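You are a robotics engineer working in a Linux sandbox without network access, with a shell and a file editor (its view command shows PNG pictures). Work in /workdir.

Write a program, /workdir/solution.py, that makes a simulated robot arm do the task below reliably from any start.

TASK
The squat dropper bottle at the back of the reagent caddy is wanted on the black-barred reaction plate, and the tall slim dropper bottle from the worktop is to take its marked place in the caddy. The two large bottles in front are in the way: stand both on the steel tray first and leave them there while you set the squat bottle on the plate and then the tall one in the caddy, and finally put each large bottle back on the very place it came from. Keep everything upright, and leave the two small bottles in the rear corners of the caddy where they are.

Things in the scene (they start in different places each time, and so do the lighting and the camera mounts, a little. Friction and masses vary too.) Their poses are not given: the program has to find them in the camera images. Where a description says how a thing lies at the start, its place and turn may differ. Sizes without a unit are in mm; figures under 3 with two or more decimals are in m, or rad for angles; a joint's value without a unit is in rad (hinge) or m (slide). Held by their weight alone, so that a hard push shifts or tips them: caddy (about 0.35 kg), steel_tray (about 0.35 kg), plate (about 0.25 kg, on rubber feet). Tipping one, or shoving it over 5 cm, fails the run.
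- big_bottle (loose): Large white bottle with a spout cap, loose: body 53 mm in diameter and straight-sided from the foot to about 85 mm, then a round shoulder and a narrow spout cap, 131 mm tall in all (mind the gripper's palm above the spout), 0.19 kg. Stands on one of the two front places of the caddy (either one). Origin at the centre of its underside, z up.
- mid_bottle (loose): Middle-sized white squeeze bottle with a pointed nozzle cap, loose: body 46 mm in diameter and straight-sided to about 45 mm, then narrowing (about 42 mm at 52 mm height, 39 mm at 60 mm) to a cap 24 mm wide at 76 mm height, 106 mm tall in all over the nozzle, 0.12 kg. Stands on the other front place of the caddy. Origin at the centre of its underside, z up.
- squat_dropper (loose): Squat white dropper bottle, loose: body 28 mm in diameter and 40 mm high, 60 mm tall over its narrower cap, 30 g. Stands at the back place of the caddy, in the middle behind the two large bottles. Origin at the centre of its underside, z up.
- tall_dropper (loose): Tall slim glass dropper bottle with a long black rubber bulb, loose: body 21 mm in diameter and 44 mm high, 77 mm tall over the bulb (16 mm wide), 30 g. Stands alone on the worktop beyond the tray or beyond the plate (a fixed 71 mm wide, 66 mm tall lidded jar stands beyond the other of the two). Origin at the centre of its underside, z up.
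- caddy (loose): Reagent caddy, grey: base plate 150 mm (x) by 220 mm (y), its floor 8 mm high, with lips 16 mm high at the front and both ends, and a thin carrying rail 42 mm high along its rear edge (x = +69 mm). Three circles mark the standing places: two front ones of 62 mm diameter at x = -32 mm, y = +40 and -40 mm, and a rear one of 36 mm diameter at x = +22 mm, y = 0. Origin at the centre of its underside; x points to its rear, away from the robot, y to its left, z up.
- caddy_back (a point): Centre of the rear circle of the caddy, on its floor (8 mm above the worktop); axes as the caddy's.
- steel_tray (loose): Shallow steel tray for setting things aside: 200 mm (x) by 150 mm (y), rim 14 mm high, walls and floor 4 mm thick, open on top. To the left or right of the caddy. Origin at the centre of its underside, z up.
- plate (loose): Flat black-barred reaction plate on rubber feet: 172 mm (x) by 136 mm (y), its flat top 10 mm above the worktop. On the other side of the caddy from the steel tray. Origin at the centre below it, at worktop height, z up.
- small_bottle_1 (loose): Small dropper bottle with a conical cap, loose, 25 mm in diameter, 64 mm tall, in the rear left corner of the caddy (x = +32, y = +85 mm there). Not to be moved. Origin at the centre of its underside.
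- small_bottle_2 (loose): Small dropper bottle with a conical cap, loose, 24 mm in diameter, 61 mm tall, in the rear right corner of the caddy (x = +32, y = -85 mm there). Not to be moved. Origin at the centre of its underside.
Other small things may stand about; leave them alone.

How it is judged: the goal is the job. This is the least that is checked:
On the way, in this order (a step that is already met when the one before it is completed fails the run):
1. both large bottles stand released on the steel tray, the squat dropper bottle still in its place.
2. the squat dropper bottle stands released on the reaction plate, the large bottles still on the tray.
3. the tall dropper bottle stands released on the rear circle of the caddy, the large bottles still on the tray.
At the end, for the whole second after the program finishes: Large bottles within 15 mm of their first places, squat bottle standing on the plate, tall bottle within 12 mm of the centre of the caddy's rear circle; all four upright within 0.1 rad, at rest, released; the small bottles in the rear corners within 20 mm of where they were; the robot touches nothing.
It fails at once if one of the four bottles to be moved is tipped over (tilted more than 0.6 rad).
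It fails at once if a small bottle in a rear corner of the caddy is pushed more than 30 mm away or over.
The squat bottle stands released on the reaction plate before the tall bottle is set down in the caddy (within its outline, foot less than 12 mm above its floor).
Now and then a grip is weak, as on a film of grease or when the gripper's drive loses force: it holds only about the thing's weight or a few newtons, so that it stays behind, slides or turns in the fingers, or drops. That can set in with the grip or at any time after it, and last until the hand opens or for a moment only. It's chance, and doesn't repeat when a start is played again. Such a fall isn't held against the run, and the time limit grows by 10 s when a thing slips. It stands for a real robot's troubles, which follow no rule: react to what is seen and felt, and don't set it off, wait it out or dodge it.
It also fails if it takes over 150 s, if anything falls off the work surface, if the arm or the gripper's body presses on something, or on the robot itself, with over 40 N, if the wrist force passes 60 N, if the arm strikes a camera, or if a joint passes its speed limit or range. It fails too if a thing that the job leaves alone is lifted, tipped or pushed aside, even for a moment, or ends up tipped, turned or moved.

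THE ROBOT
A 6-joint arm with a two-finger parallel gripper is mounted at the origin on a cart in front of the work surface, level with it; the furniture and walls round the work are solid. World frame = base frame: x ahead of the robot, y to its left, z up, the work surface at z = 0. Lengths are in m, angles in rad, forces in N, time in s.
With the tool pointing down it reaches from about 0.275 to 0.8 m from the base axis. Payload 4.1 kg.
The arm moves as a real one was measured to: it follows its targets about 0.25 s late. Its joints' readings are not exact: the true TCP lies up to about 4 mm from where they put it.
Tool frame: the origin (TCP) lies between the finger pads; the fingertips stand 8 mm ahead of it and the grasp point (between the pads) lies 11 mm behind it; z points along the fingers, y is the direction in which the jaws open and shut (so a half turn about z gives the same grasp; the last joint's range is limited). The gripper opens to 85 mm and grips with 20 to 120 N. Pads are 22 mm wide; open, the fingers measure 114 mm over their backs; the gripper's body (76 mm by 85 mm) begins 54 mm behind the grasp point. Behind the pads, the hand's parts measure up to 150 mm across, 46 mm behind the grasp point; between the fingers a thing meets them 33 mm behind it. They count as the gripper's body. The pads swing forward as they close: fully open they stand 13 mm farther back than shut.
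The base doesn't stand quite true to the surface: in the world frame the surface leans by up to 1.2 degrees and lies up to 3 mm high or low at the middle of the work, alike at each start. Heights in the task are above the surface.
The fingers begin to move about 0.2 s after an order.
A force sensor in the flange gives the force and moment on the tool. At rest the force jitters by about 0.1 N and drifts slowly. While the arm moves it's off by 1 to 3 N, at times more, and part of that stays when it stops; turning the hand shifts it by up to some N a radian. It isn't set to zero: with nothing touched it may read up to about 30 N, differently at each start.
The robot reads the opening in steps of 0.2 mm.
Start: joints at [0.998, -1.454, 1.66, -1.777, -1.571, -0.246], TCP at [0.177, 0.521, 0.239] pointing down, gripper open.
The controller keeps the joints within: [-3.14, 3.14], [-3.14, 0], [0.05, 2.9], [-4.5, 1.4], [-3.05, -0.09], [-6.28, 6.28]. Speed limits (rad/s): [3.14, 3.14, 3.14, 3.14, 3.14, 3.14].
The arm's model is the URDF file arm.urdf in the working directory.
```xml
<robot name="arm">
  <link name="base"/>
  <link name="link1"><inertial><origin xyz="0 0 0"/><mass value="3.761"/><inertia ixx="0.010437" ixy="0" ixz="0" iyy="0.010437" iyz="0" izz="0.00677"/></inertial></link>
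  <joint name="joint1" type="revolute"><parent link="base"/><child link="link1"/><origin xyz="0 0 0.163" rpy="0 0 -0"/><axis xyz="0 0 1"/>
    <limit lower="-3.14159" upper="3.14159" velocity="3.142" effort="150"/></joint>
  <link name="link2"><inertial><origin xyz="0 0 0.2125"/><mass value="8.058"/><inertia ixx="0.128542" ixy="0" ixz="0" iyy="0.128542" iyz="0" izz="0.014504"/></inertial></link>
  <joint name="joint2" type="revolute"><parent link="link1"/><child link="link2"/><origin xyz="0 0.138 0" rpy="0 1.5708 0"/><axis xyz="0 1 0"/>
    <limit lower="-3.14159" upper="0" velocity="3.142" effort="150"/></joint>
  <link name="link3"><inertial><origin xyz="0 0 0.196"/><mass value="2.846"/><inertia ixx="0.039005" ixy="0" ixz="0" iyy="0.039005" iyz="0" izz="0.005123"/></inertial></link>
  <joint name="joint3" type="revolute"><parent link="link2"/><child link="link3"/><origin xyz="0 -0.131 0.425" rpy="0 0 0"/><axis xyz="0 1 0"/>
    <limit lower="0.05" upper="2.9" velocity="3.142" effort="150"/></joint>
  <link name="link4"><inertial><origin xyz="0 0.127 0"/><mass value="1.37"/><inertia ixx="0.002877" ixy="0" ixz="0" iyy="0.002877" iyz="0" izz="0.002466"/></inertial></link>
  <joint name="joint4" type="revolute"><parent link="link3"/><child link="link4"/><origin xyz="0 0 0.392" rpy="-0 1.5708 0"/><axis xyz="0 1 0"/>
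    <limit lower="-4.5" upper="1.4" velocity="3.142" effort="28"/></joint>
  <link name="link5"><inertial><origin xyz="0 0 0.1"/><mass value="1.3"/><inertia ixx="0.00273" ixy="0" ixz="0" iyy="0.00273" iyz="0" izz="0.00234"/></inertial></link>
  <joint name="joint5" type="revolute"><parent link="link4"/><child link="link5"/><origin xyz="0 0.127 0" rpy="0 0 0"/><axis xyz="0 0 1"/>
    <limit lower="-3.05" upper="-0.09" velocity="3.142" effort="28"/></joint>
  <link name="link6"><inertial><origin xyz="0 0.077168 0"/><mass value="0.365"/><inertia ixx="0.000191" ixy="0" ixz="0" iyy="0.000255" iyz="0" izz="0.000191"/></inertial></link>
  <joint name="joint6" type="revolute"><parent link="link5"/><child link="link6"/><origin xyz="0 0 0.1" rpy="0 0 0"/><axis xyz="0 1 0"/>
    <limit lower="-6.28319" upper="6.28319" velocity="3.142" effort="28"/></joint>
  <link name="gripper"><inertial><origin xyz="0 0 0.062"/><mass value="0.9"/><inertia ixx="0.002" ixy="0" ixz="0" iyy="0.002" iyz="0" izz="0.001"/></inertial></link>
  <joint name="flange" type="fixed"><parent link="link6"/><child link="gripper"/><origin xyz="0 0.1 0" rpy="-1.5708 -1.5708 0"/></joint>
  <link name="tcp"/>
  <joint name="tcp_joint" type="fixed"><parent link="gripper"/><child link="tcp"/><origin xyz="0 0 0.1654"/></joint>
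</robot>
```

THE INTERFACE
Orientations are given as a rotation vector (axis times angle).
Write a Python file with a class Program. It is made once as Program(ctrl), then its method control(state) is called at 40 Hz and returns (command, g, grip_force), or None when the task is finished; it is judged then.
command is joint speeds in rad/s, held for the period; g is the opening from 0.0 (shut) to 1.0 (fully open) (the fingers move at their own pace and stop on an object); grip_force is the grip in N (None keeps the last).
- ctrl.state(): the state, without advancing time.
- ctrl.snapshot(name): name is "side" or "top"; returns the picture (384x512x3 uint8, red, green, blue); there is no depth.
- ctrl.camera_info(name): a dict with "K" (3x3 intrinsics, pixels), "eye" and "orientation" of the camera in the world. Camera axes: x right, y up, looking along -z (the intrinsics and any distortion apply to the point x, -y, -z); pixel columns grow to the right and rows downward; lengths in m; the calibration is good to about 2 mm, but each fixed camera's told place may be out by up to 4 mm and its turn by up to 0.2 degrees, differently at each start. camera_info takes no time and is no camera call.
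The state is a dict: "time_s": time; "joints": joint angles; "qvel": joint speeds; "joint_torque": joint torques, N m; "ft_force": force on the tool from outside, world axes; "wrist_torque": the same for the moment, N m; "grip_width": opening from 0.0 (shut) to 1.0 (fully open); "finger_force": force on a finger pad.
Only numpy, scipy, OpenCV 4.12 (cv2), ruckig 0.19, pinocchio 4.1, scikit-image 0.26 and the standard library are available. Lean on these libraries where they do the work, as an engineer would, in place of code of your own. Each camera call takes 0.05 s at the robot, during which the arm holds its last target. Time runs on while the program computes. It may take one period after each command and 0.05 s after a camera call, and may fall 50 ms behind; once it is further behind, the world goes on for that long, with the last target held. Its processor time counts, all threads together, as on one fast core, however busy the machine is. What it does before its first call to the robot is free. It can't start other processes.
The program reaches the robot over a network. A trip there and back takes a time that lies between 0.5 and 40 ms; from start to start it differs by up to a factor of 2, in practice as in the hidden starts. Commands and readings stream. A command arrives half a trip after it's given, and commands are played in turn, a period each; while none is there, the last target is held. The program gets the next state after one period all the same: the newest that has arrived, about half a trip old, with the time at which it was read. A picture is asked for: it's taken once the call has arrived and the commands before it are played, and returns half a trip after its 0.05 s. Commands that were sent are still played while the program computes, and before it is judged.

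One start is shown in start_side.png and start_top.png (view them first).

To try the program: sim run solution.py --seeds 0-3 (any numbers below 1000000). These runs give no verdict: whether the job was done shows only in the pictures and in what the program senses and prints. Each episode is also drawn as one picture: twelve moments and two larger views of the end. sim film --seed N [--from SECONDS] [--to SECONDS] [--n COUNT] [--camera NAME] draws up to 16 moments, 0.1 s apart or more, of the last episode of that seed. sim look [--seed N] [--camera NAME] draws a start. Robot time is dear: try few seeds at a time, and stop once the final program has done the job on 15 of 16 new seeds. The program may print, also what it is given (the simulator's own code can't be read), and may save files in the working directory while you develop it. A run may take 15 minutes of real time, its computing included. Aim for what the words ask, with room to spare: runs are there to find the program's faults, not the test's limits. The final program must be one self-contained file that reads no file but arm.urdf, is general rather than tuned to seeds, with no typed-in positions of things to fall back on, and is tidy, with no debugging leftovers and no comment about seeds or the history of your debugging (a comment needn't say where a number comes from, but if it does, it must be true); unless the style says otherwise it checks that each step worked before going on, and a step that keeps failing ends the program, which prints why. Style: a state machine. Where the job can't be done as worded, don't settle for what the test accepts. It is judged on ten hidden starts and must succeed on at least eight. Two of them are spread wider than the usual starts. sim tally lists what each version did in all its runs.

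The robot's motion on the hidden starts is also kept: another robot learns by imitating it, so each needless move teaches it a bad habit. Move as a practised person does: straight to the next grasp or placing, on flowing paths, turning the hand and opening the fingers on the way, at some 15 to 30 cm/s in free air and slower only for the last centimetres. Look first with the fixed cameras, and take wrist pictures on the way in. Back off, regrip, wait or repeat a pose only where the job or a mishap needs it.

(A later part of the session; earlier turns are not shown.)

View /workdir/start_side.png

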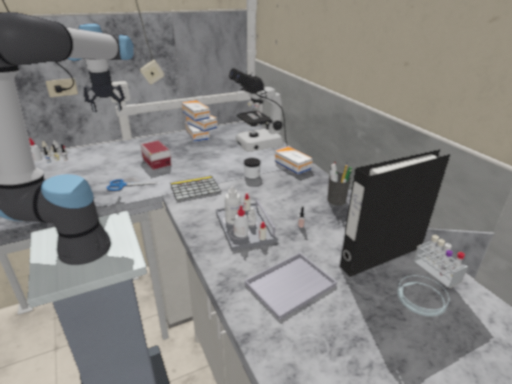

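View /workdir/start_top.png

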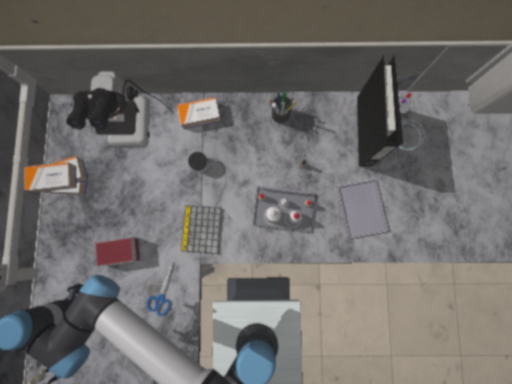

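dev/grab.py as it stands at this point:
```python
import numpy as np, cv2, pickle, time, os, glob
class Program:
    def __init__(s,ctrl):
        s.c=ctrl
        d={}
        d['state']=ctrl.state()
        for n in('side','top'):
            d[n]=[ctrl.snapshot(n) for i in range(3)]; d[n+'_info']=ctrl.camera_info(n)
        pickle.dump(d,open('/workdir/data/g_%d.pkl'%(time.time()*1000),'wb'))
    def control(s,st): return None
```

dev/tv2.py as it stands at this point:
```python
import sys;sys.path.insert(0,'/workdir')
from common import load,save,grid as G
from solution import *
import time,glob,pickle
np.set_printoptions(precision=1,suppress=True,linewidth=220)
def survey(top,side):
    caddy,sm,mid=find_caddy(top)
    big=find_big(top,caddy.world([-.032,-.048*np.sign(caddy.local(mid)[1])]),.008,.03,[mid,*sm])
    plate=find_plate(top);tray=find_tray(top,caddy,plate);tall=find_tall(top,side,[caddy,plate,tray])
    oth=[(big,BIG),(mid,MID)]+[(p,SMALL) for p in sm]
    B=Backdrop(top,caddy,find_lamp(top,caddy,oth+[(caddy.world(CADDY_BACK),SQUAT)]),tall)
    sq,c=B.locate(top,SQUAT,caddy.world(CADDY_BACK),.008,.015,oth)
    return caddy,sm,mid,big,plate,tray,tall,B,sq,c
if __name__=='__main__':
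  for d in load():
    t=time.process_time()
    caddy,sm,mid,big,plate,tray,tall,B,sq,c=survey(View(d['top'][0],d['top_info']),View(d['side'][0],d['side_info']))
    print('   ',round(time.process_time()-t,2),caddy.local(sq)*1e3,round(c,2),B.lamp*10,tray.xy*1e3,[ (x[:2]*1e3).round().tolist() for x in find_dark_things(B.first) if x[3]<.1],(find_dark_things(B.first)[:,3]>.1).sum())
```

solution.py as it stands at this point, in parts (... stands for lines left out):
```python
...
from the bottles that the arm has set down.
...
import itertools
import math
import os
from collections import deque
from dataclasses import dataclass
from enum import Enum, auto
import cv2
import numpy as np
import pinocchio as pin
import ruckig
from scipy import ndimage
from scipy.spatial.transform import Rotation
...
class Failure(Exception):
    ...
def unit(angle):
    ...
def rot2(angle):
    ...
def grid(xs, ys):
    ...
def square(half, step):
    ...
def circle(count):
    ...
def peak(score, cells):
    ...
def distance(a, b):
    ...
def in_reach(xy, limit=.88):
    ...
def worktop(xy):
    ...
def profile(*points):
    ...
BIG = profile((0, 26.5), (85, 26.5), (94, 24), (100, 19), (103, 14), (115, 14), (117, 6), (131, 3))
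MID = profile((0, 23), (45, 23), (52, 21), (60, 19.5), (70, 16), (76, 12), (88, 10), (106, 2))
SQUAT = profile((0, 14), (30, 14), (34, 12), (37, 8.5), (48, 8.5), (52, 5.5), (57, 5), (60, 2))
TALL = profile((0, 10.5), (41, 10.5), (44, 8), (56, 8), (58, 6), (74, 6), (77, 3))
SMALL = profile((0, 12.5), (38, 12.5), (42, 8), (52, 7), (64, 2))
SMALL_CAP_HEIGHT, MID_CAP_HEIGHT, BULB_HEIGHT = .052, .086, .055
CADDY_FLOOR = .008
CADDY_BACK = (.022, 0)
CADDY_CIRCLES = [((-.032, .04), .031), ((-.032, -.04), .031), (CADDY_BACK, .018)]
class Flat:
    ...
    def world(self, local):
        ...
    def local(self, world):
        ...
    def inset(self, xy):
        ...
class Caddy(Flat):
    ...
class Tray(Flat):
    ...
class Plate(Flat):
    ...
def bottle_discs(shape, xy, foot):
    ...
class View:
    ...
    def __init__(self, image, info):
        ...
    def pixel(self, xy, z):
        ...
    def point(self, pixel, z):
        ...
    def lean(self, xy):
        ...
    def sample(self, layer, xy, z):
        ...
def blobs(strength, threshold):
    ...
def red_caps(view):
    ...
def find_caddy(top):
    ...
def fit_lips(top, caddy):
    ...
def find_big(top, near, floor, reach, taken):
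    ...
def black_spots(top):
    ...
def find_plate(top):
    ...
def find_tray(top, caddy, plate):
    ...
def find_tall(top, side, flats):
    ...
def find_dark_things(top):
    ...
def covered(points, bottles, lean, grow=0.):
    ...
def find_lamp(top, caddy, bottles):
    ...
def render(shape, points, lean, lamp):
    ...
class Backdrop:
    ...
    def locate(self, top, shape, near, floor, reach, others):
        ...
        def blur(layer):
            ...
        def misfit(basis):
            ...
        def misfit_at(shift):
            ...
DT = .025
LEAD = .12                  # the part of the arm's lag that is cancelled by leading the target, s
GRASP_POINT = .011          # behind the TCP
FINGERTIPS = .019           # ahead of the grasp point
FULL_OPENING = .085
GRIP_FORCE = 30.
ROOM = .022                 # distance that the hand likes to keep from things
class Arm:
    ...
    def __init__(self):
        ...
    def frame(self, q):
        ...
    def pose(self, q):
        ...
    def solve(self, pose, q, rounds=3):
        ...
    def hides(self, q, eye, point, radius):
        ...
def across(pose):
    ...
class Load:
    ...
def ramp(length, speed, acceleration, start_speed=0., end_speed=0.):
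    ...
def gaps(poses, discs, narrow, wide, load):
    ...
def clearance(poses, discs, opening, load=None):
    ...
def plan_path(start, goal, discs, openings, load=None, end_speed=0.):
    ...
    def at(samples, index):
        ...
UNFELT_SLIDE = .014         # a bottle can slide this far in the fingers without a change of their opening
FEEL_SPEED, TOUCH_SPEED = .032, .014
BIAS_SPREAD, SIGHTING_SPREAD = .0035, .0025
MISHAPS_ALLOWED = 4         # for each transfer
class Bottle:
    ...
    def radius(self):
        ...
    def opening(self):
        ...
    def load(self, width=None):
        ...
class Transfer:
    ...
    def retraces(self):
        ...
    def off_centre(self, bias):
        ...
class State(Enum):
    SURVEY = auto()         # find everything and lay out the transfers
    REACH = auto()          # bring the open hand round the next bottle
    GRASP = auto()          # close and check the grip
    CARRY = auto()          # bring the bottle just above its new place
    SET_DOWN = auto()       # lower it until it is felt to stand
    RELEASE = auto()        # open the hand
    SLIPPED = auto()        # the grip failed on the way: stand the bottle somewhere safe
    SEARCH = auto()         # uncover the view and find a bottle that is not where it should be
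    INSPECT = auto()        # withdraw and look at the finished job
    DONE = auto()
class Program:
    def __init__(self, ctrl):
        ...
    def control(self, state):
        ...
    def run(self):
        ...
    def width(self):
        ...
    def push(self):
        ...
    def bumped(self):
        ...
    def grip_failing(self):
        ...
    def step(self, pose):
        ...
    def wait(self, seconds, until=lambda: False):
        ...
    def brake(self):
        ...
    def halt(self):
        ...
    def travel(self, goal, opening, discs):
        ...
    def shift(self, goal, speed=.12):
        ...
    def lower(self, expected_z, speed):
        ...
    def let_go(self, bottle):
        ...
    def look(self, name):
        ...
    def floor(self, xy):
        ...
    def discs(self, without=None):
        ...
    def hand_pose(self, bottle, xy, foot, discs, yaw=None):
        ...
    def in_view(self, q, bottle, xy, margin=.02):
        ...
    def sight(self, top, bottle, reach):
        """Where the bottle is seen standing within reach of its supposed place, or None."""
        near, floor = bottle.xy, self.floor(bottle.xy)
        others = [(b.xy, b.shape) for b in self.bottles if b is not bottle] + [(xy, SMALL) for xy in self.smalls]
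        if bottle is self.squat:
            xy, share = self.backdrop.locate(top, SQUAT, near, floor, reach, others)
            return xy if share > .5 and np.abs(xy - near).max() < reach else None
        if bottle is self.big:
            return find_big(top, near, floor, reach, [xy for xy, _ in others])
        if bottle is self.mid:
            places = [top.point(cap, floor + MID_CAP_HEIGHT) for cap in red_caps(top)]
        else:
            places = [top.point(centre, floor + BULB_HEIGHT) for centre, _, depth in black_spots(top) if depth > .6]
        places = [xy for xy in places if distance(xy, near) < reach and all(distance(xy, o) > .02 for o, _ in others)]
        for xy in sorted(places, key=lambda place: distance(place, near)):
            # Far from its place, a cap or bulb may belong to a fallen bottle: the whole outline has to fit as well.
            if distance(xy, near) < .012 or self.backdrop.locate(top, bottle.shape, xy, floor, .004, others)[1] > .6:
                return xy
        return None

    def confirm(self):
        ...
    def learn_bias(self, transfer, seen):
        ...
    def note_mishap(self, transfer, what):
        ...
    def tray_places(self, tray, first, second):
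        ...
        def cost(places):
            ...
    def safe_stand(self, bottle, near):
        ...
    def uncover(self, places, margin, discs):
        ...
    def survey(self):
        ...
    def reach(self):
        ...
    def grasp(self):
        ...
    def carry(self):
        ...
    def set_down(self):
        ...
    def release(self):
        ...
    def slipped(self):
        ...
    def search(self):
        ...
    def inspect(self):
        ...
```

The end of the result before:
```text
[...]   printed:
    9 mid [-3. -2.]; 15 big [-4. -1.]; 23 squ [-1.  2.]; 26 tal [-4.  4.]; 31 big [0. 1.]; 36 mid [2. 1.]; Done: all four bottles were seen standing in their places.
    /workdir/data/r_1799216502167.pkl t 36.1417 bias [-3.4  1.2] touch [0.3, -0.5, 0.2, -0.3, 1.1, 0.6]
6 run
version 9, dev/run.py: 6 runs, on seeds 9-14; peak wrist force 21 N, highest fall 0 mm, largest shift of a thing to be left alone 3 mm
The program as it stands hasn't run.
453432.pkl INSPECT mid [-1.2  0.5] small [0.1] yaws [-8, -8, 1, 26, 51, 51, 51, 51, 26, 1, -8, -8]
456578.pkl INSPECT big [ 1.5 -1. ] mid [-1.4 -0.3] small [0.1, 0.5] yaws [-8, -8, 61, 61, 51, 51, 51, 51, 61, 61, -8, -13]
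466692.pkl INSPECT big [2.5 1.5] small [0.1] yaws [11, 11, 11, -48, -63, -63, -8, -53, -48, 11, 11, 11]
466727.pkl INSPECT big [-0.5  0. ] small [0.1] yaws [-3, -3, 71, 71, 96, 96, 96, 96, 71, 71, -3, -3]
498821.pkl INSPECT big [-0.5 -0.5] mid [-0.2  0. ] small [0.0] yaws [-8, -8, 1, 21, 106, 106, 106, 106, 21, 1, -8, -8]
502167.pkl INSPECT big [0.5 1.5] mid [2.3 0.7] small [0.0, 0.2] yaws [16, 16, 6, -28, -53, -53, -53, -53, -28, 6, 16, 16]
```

```bash
cd /workdir; python3 - <<'E'
s=open('solution.py').read()
a='''        if bottle is self.big:
            return find_big(top, near, floor, reach, [xy for xy, _ in others])
        if bottle is self.mid:
'''
b='''        if bottle is self.big:
            shoulder = find_big(top, near, floor, reach, [xy for xy, _ in others])
            places = [] if shoulder is None else [shoulder]
        elif bottle is self.mid:
'''
assert a in s
s=s.replace(a,b).replace("# Far from its place, a cap or bulb may belong to a fallen bottle: the whole outline has to fit as well.","# Far from its place, this may be part of a fallen bottle: the whole outline has to fit as well.")
open('solution.py','w').write(s)
E
sed -i 's/range(3)/range(1)/' dev/grab.py; sim run dev/grab.py --seeds 100-147 | tail -1
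cat > dev/off.py <<'E'
from tv2 import *
import solution as S
Q0=np.array([0.998,-1.454,1.66,-1.777,-1.571,-0.246])
class C:
    def __init__(s,d): s.d=d
    def snapshot(s,n): return s.d[n][0]
    def camera_info(s,n): return s.d[n+'_info']
ims=[];cr=[]
for k,d in list(enumerate(load()))[int(sys.argv[1]):int(sys.argv[2])]:
    p=Program(C(d));p.control(d['state'])
    if not p.transfers: print(k,'FAIL');ims.append(cv2.resize(d['top'][0][110:260,120:400],None,fx=1.6,fy=1.6));continue
    top=p.backdrop.first;caddy,plate,tray=p.flats
    Z=4;I=cv2.resize(d['top'][0],None,fx=Z,fy=Z,interpolation=cv2.INTER_CUBIC)
    def poly(P,z,c=(0,255,0)): cv2.polylines(I,[np.int32(((top.pixel(P,z)+.5)*Z-.5)*8)],True,c,1,cv2.LINE_AA,3)
    Cc=circle(30);Q=np.array([[1,1],[1,-1],[-1,-1],[-1,1]])
    for f in p.flats: poly(f.world(Q*f.half),.012)
    poly(p.big.xy+Cc*.0265,.093);poly(p.squat.xy+Cc*.014,.038,(255,0,255));poly(p.mid.xy+Cc*.023,.053);poly(p.tall.xy+Cc*.02,.06)
    for x in p.fixtures:
        if x[3]>.3 or x[2]>.03: poly(x[:2]+Cc*x[2],0 if x[3]>.3 else .066,(255,128,0))
    for t in list(p.transfers)[:2]: poly(t.xy+Cc*t.bottle.radius,0,(0,0,255))
    rooms=[];tops=[];mn=1;rad=0;T=0;q5=[]
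    for t in p.transfers:
        b=t.bottle
        for load_,xy in((None,b.xy),(b.load(),t.xy)):
            g,r=p.hand_pose(b,xy,p.floor(xy),p.discs(b));rooms.append(round(r*1e3))
            path,pr=plan_path(p.pose,g,p.discs(b if load_ else None),(2*b.radius,)*2 if load_ else (p.opening,b.opening),load_)
            tops.append(round(path[:,2].max()*1e3));T+=len(path)*DT;rad=max(rad,np.hypot(*g[:2]))
            for x in path[::3]: p.q=p.arm.solve(x,p.q)
            p.pose=g;p.opening=b.opening;q5.append(p.q[5])
        b.xy,b.foot=t.xy,p.floor(t.xy)
    print(k,'room',min(rooms),int(np.argmin(rooms)),'z',max(tops[1:]),'rad %.2f T %.0f q6 %.1f %.1f'%(rad,T,min(q5),max(q5)),'caddy',caddy.xy*1e3,round(np.degrees(caddy.yaw)),'tray',tray.xy*1e3,round(np.degrees(tray.yaw)))
    ims.append(cv2.resize(I[110*Z:260*Z,120*Z:400*Z],None,fx=.4,fy=.4,interpolation=cv2.INTER_AREA))
    u,v=np.int32(top.pixel(caddy.xy,0.03)*Z);cr.append(I[v-100:v+100,u-135:u+135])
save('o',G(ims,5));save('c',G(cr,7))
E
cd dev; python3 off.py 16 64
```

View /workdir/pics/o.png

View /workdir/pics/c.png

```text
48 run
16 room 7 4 z 176 rad 0.68 T 28 q6 -3.5 -1.7 caddy [581.9  38. ] -5 tray [ 511.9 -266. ] 0
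17 room 7 4 z 183 rad 0.72 T 30 q6 -3.4 -1.7 caddy [693.1  59.5] 3 tray [ 495.1 -280.5] 0
18 room 6 4 z 194 rad 0.67 T 27 q6 -2.2 -0.5 caddy [ 521.6 -106.3] 10 tray [555.4 201. ] 4
19 room 7 4 z 182 rad 0.71 T 28 q6 -1.5 0.2 caddy [600.1  14. ] -13 tray [473.9 289.8] 12
20 room 7 4 z 181 rad 0.70 T 32 q6 -1.6 0.7 caddy [540.7  -1.5] -10 tray [538.3 406. ] -4
21 room 8 4 z 176 rad 0.71 T 29 q6 -2.2 -0.1 caddy [559.9  89.4] 0 tray [ 549.9 -270.6] 0
22 room 6 4 z 181 rad 0.66 T 30 q6 -3.3 -1.5 caddy [590.2 -75.3] 0 tray [462.5 216.7] -8
23 room 9 4 z 185 rad 0.69 T 31 q6 -2.6 -0.1 caddy [664.5   9.6] 6 tray [ 468.2 -343.3] 16
24 room 7 4 z 185 rad 0.66 T 34 q6 -2.4 -0.1 caddy [635.3  35.5] -4 tray [ 441.3 -393.1] 12
25 room 7 4 z 181 rad 0.69 T 29 q6 -1.9 1.3 caddy [568.  -27.2] 0 tray [414.6 319.1] 4
26 room 6 4 z 179 rad 0.68 T 29 q6 -1.8 0.2 caddy [632.6 -68.4] -5 tray [502.6 155.6] 0
27 room 6 4 z 181 rad 0.68 T 33 q6 -2.0 -0.0 caddy [556.4 -86.3] 4 tray [534.9 350.8] 12
28 room 7 4 z 180 rad 0.71 T 31 q6 -1.6 0.3 caddy [559.1 -52.4] -13 tray [489.5 308.1] -8
29 room 6 4 z 180 rad 0.69 T 28 q6 -1.9 -0.1 caddy [624.  -35.5] 6 tray [466.  296.5] 0
30 room 7 4 z 176 rad 0.63 T 26 q6 -3.8 -2.0 caddy [517.8  -2. ] 3 tray [ 426.1 -254.6] -8
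31 room 7 4 z 177 rad 0.66 T 26 q6 -3.6 -1.9 caddy [639.1  42.9] 9 tray [ 498.1 -183.9] -4
32 room 7 4 z 183 rad 0.70 T 32 q6 -3.9 -1.9 caddy [527.3  52.8] 13 tray [ 441.3 -347.2] 0
33 room 6 4 z 182 rad 0.67 T 33 q6 -2.7 -0.1 caddy [646.   24.2] -5 tray [ 461.  -372.1] -4
34 room 7 4 z 183 rad 0.63 T 31 q6 -2.6 1.2 caddy [611.1  22.5] -8 tray [ 408.9 -309.7] 12
35 room 7 4 z 182 rad 0.68 T 29 q6 -1.7 0.2 caddy [564.7  10.8] -10 tray [544.7 383.8] -16
36 room 7 4 z 182 rad 0.66 T 30 q6 -3.7 -1.9 caddy [554.  -29.4] 1 tray [ 459.6 -391.8] -4
37 room 6 4 z 182 rad 0.60 T 27 q6 -1.6 0.1 caddy [548.3  31.8] -9 tray [406.3 281.7] -12
38 room 8 4 z 182 rad 0.70 T 30 q6 -1.8 -0.1 caddy [556.5 -68.5] 4 tray [561.  322.5] -4
39 room 7 4 z 195 rad 0.69 T 31 q6 -2.2 -0.1 caddy [642.6  -9.9] -7 tray [ 443.8 -392.8] -8
40 room 7 4 z 195 rad 0.69 T 30 q6 -3.5 -1.1 caddy [553.6  -4.9] 7 tray [524.2 402.2] 4
41 room 8 4 z 176 rad 0.69 T 29 q6 -2.1 0.9 caddy [592.4  12.5] -9 tray [ 460.1 -264. ] 12
42 room 6 4 z 179 rad 0.71 T 26 q6 -2.1 -0.4 caddy [619.7 -44.5] 14 tray [437.8 166.3] 12
43 room 7 4 z 182 rad 0.68 T 28 q6 -3.7 -1.4 caddy [535.9   5.7] 12 tray [399.2 320.6] 8
44 room 7 4 z 177 rad 0.69 T 27 q6 -3.8 -2.0 caddy [608.3  52.3] 10 tray [ 417.2 -203.1] -4
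Stopped in state SURVEY: the steel tray is not seen
45 FAIL
46 room 7 4 z 181 rad 0.64 T 27 q6 -1.8 0.2 caddy [498.3  17.2] -2 tray [435.4 329.7] 4
47 room 8 4 z 182 rad 0.68 T 30 q6 -1.7 0.3 caddy [533.8 -26.4] -11 tray [511.6 393.3] 4
48 room 6 4 z 177 rad 0.71 T 30 q6 -3.5 -1.9 caddy [679.6  72.3] 1 tray [ 547.3 -204.2] 12
49 room 7 4 z 183 rad 0.71 T 25 q6 -1.9 -0.3 caddy [557.5   9. ] 11 tray [486.2 218.8] 12
50 room 7 4 z 182 rad 0.69 T 26 q6 -3.4 -1.7 caddy [667.8  66.9] 14 tray [413.8 162.9] 0
51 room 6 4 z 181 rad 0.70 T 34 q6 -3.8 -1.4 caddy [668.  -92.8] 8 tray [524.2 402.6] 4
52 room 7 4 z 182 rad 0.62 T 24 q6 -3.3 -1.7 caddy [566.   51.9] -3 tray [ 511.6 -165.5] -8
53 room 6 4 z 189 rad 0.69 T 35 q6 -3.7 -1.4 caddy [ 587.1 -114.9] 3 tray [546.4 375.6] -4
54 room 7 4 z 182 rad 0.67 T 27 q6 -3.5 -2.0 caddy [596.8  13.2] 12 tray [ 499.6 -250.6] -8
55 room 7 4 z 183 rad 0.70 T 27 q6 -2.0 1.5 caddy [575.7  13.8] -13 tray [ 413.9 -192.6] -8
56 room 6 4 z 180 rad 0.71 T 33 q6 -1.7 0.2 caddy [681. -95.] -8 tray [399.8 311.4] -8
57 room 7 4 z 175 rad 0.65 T 33 q6 -2.1 0.1 caddy [554.1  33.3] -11 tray [ 399.3 -332.9] -4
58 room 7 4 z 180 rad 0.67 T 30 q6 -1.8 0.0 caddy [556.2   6.1] 13 tray [420.  323.5] -8
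59 room 9 4 z 185 rad 0.69 T 35 q6 -2.5 1.4 caddy [668.2  60.5] 5 tray [ 432.5 -384.2] -12
60 room 8 4 z 175 rad 0.65 T 30 q6 -4.2 -1.7 caddy [508.1   1.2] -9 tray [ 466.8 -387.7] 8
61 room 6 4 z 176 rad 0.69 T 29 q6 -2.1 -0.2 caddy [661.9 -63.7] -12 tray [ 429.7 -273.3] 8
62 room 11 7 z 182 rad 0.68 T 30 q6 -4.3 -2.7 caddy [499.5  29.7] -5 tray [ 479.7 -339.9] 8
63 room 7 4 z 180 rad 0.70 T 28 q6 -1.9 -0.1 caddy [674.2 -35.8] 1 tray [523.8 232.7] 8
```

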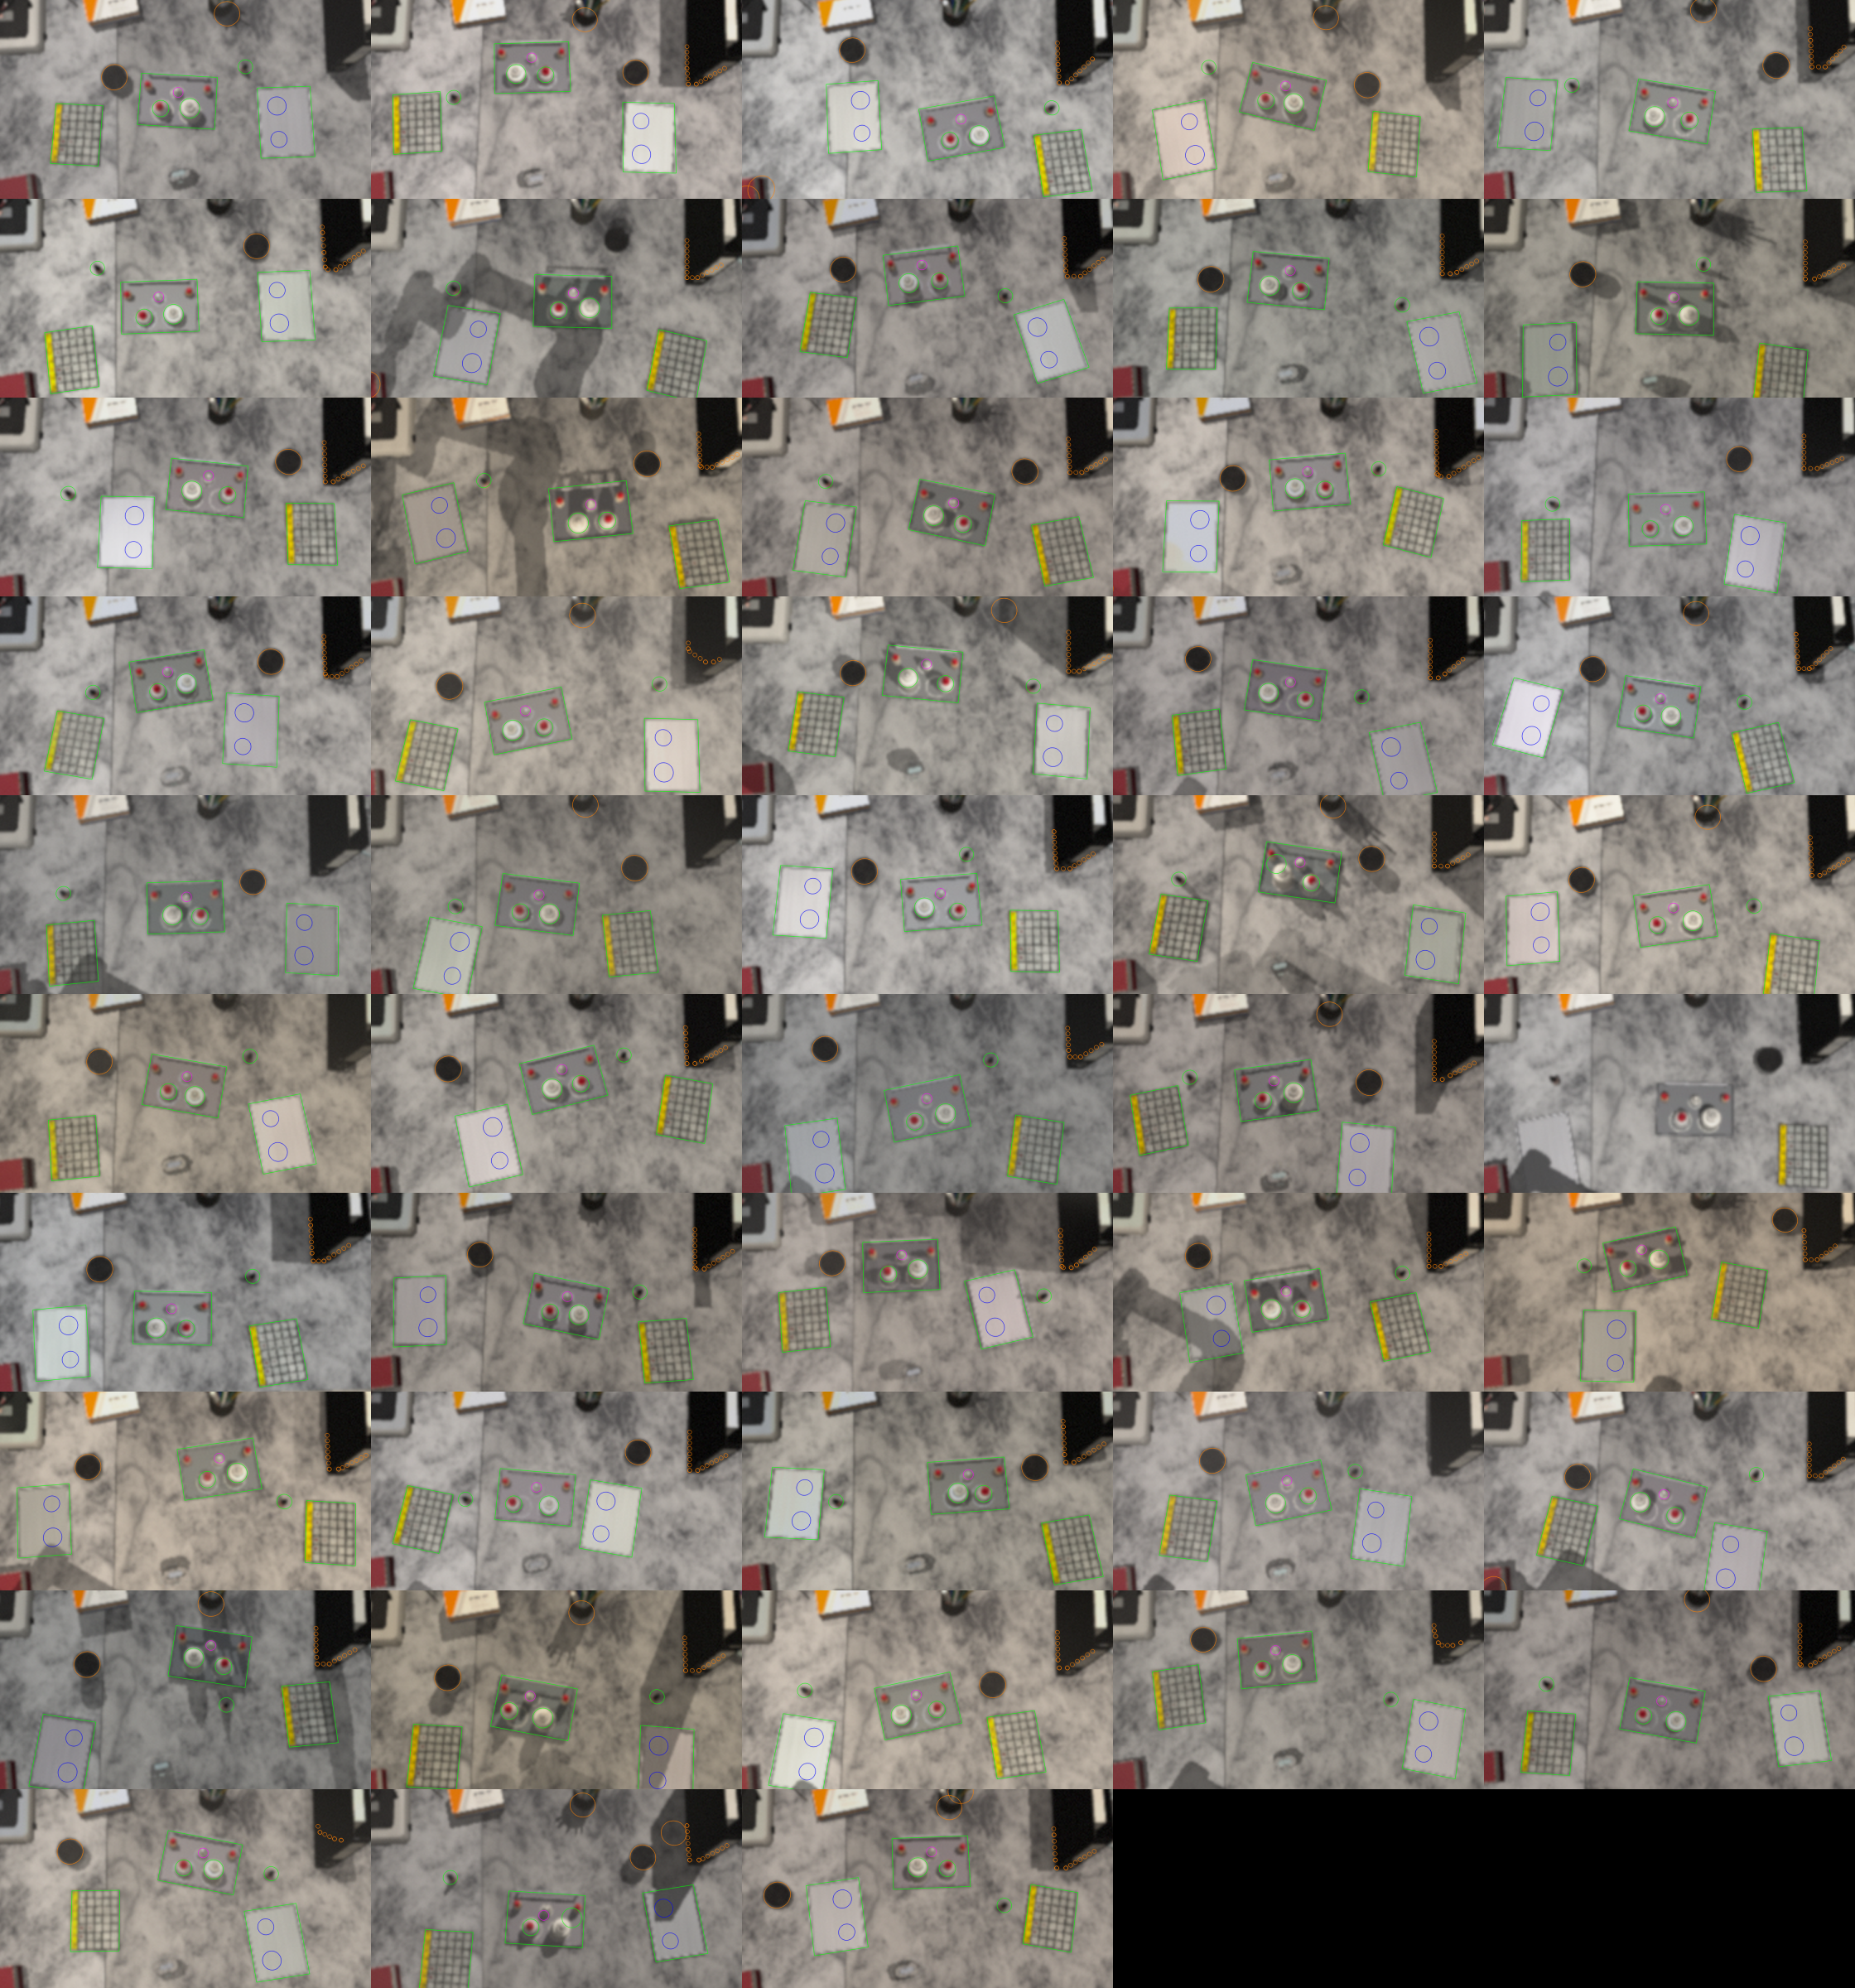

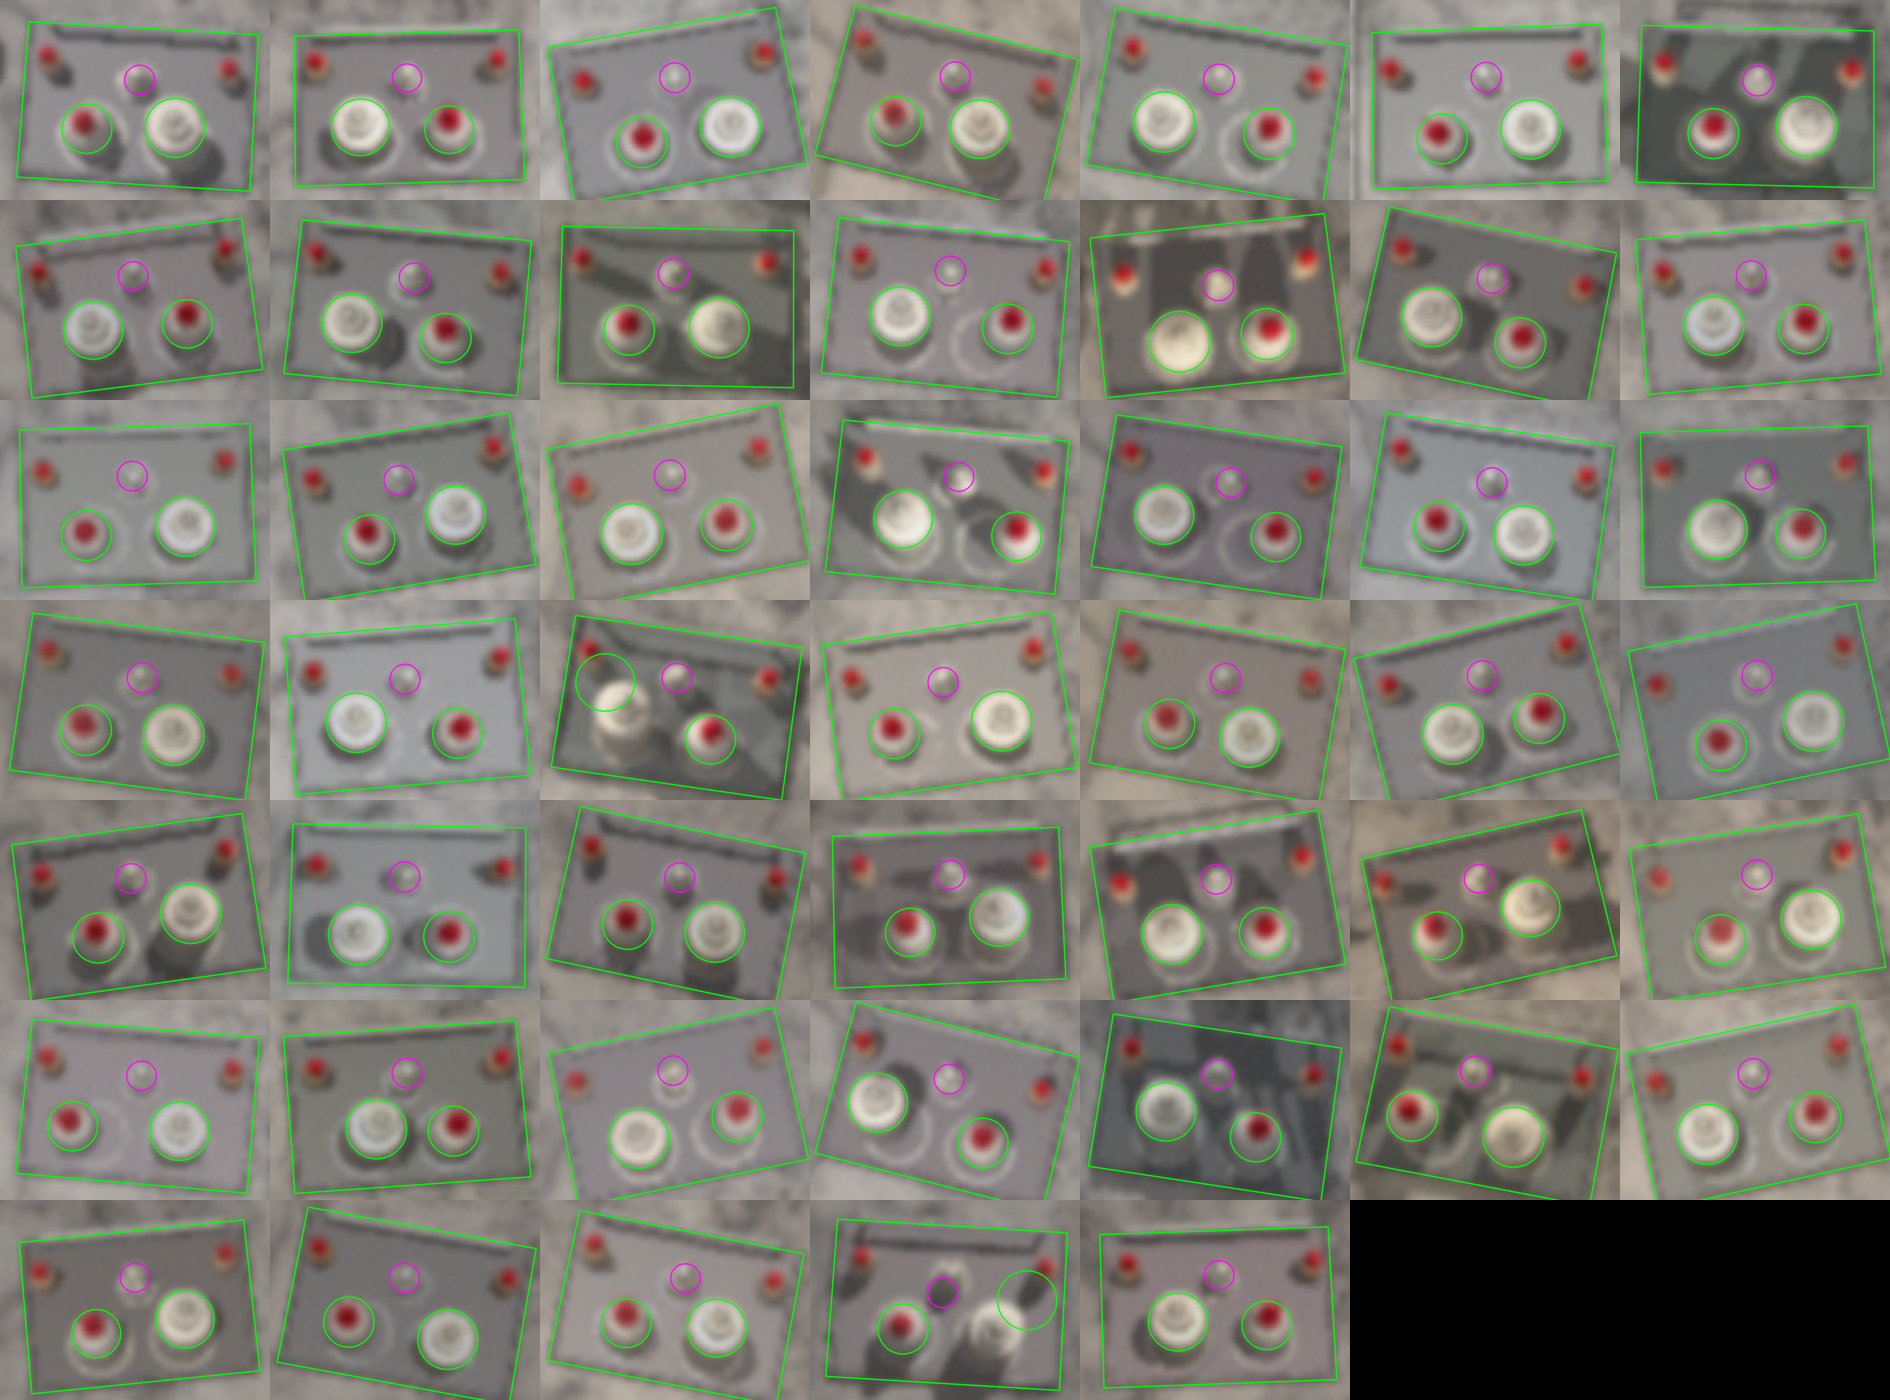

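```bash
cd /workdir/dev; cat > tr.py <<'E'
from tv2 import *
def ft(top,caddy,plate,ce,ci,w,sm):
    side = -np.sign(caddy.local(plate.xy)[1]);cells = square(.36, .004);inner = cells[28:-28, 28:-28];origin = caddy.xy + [-.07, side * .3]
    S=[];Pp=[];g=cv2.GaussianBlur(top.grey,(0,0),sm) if sm else top.grey
    for yaw in np.radians(np.arange(-44, 45, 4)):
        frame = Flat(origin, yaw)
        gx,gy=np.gradient(top.sample(g, frame.world(cells), .008));dx,dy=np.minimum(abs(gx),ce),np.minimum(abs(gy),ce)
        ends, flanks = cv2.blur(dx, (33, 3)), cv2.blur(dy, (3, 45))
        edges = np.roll(ends, 25, 0) + np.roll(ends, -25, 0) + np.roll(flanks, 19, 1) + np.roll(flanks, -19, 1)
        score = (edges / 4/ce - w * cv2.blur(np.minimum(np.hypot(gx, gy),ci)/ci, (31, 43)))[28:-28, 28:-28]
        points = frame.world(inner);score[~in_reach(points, .82) | (side * caddy.local(points)[..., 1] < .14)] = -9
        S.append(score);Pp.append(points)
    S=np.array(S);Pp=np.array(Pp);x=peak(S,Pp);return x,S.max(),S[distance(Pp,x)>.04].max()
D=load();pr=[]
for d in D:
    top=View(d['top'][0],d['top_info']);c=find_caddy(top)[0];pr.append((top,c,find_plate(top)))
ref=None
for a in((.03,.042,2.8,0),(.03,.02,1.5,0),(.03,.02,1,.7),(.03,.012,1,.7),(.05,.02,1,.7),(.03,.02,.5,0)):
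    R=[ft(*p,*a) for p in pr];X=np.array([r[0] for r in R]);s=np.array([r[1:] for r in R]);ref=X if ref is None else ref
    m=s[:,0]-s[:,1];print(a,'min best %.2f max second %.2f'%(s[:,0].min(),s[:,1].max()),'margins',np.sort(m)[:5]*100,np.argsort(m)[:5],'dev',[(int(i),int(distance(X,ref)[i]*1e3)) for i in np.nonzero(distance(X,ref)>.008)[0]],X[45]*1e3)
for k in(16,32,36,37,41,57,62,27,0):
    top=pr[k][0];lv=np.median(top.grey[128:256]);print(k,[round(float(lv-top.sample(top.grey,np.array([p]),0)[0]),2) for p in([.66,-.41],[.7,-.41],[.8,-.42],[.7,-.37],[.6,-.42])],round(float(lv-np.percentile(top.grey[64:256],1)),2))
ims=[]
for k in(56,48,50,22,27,57,39,62):
    d=D[k];top,side=pr[k][0],View(d['side'][0],d['side_info']);xy=find_tall(top,side,pr[k][1:])
    for v,im in((top,d['top'][0]),(side,d['side'][0])):
        u,w=np.int32(v.pixel(xy,.04));Z=6
        I=cv2.resize(im[w-20:w+20,u-20:u+20],None,fx=Z,fy=Z,interpolation=cv2.INTER_CUBIC)
        for z in(0,.077): cv2.circle(I,tuple(np.int32((v.pixel(xy,z)-[u-20,w-20]+.5)*Z).tolist()),2,(0,255,0),-1)
        ims.append(I)
save('o',G(ims,8))
E
python3 tr.py
```

View /workdir/pics/o.png

```text
(0.03, 0.042, 2.8, 0) min best -0.01 max second -0.04 margins [35.9 43.7 47.7 47.7 51. ] [45 62 43 51 57] dev [] [413.9 326.9]
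(0.03, 0.02, 1.5, 0) min best 0.14 max second 0.13 margins [26.3 32.7 36.6 38.3 39.1] [45 62 43 24 49] dev [(56, 8)] [410.  326.1]
(0.03, 0.02, 1, 0.7) min best 0.38 max second 0.28 margins [24.  27.8 30.6 31.  31.7] [45 24 62 43 51] dev [(3, 8), (22, 8), (25, 8), (34, 8)] [410.  326.1]
(0.03, 0.012, 1, 0.7) min best 0.28 max second 0.25 margins [27.  27.4 27.9 30.3 30.3] [45 49 24 43 62] dev [(3, 8), (22, 8), (25, 8), (34, 8)] [410.  326.1]
(0.05, 0.02, 1, 0.7) min best 0.24 max second 0.20 margins [19.3 24.5 27.8 29.3 30.1] [45 24 43 51  4] dev [(3, 8), (22, 8), (25, 8), (39, 8), (56, 8)] [410.  326.1]
(0.03, 0.02, 0.5, 0) min best 0.54 max second 0.46 margins [11.7 18.4 18.7 20.6 21.1] [45 43 49 24 37] dev [(15, 8), (29, 8), (56, 8)] [410.  326.1]
16 [1.09, 1.19, 1.24, -0.05, -0.15] 1.29
32 [0.79, 0.99, 1.34, 0.36, -0.08] 1.41
36 [1.05, 1.13, 1.23, 0.01, -0.11] 1.25
37 [1.01, 1.09, 1.17, 0.08, -0.07] 1.37
41 [1.05, 1.08, 1.25, 0.02, -0.09] 1.31
57 [1.52, 1.62, 1.69, 0.35, 0.21] 1.68
62 [1.26, 1.53, 1.43, 0.58, -0.13] 1.55
27 [1.47, 1.78, 1.69, -0.02, -0.16] 1.74
0 [1.5, 1.6, 1.62, -0.02, -0.13] 1.66
```

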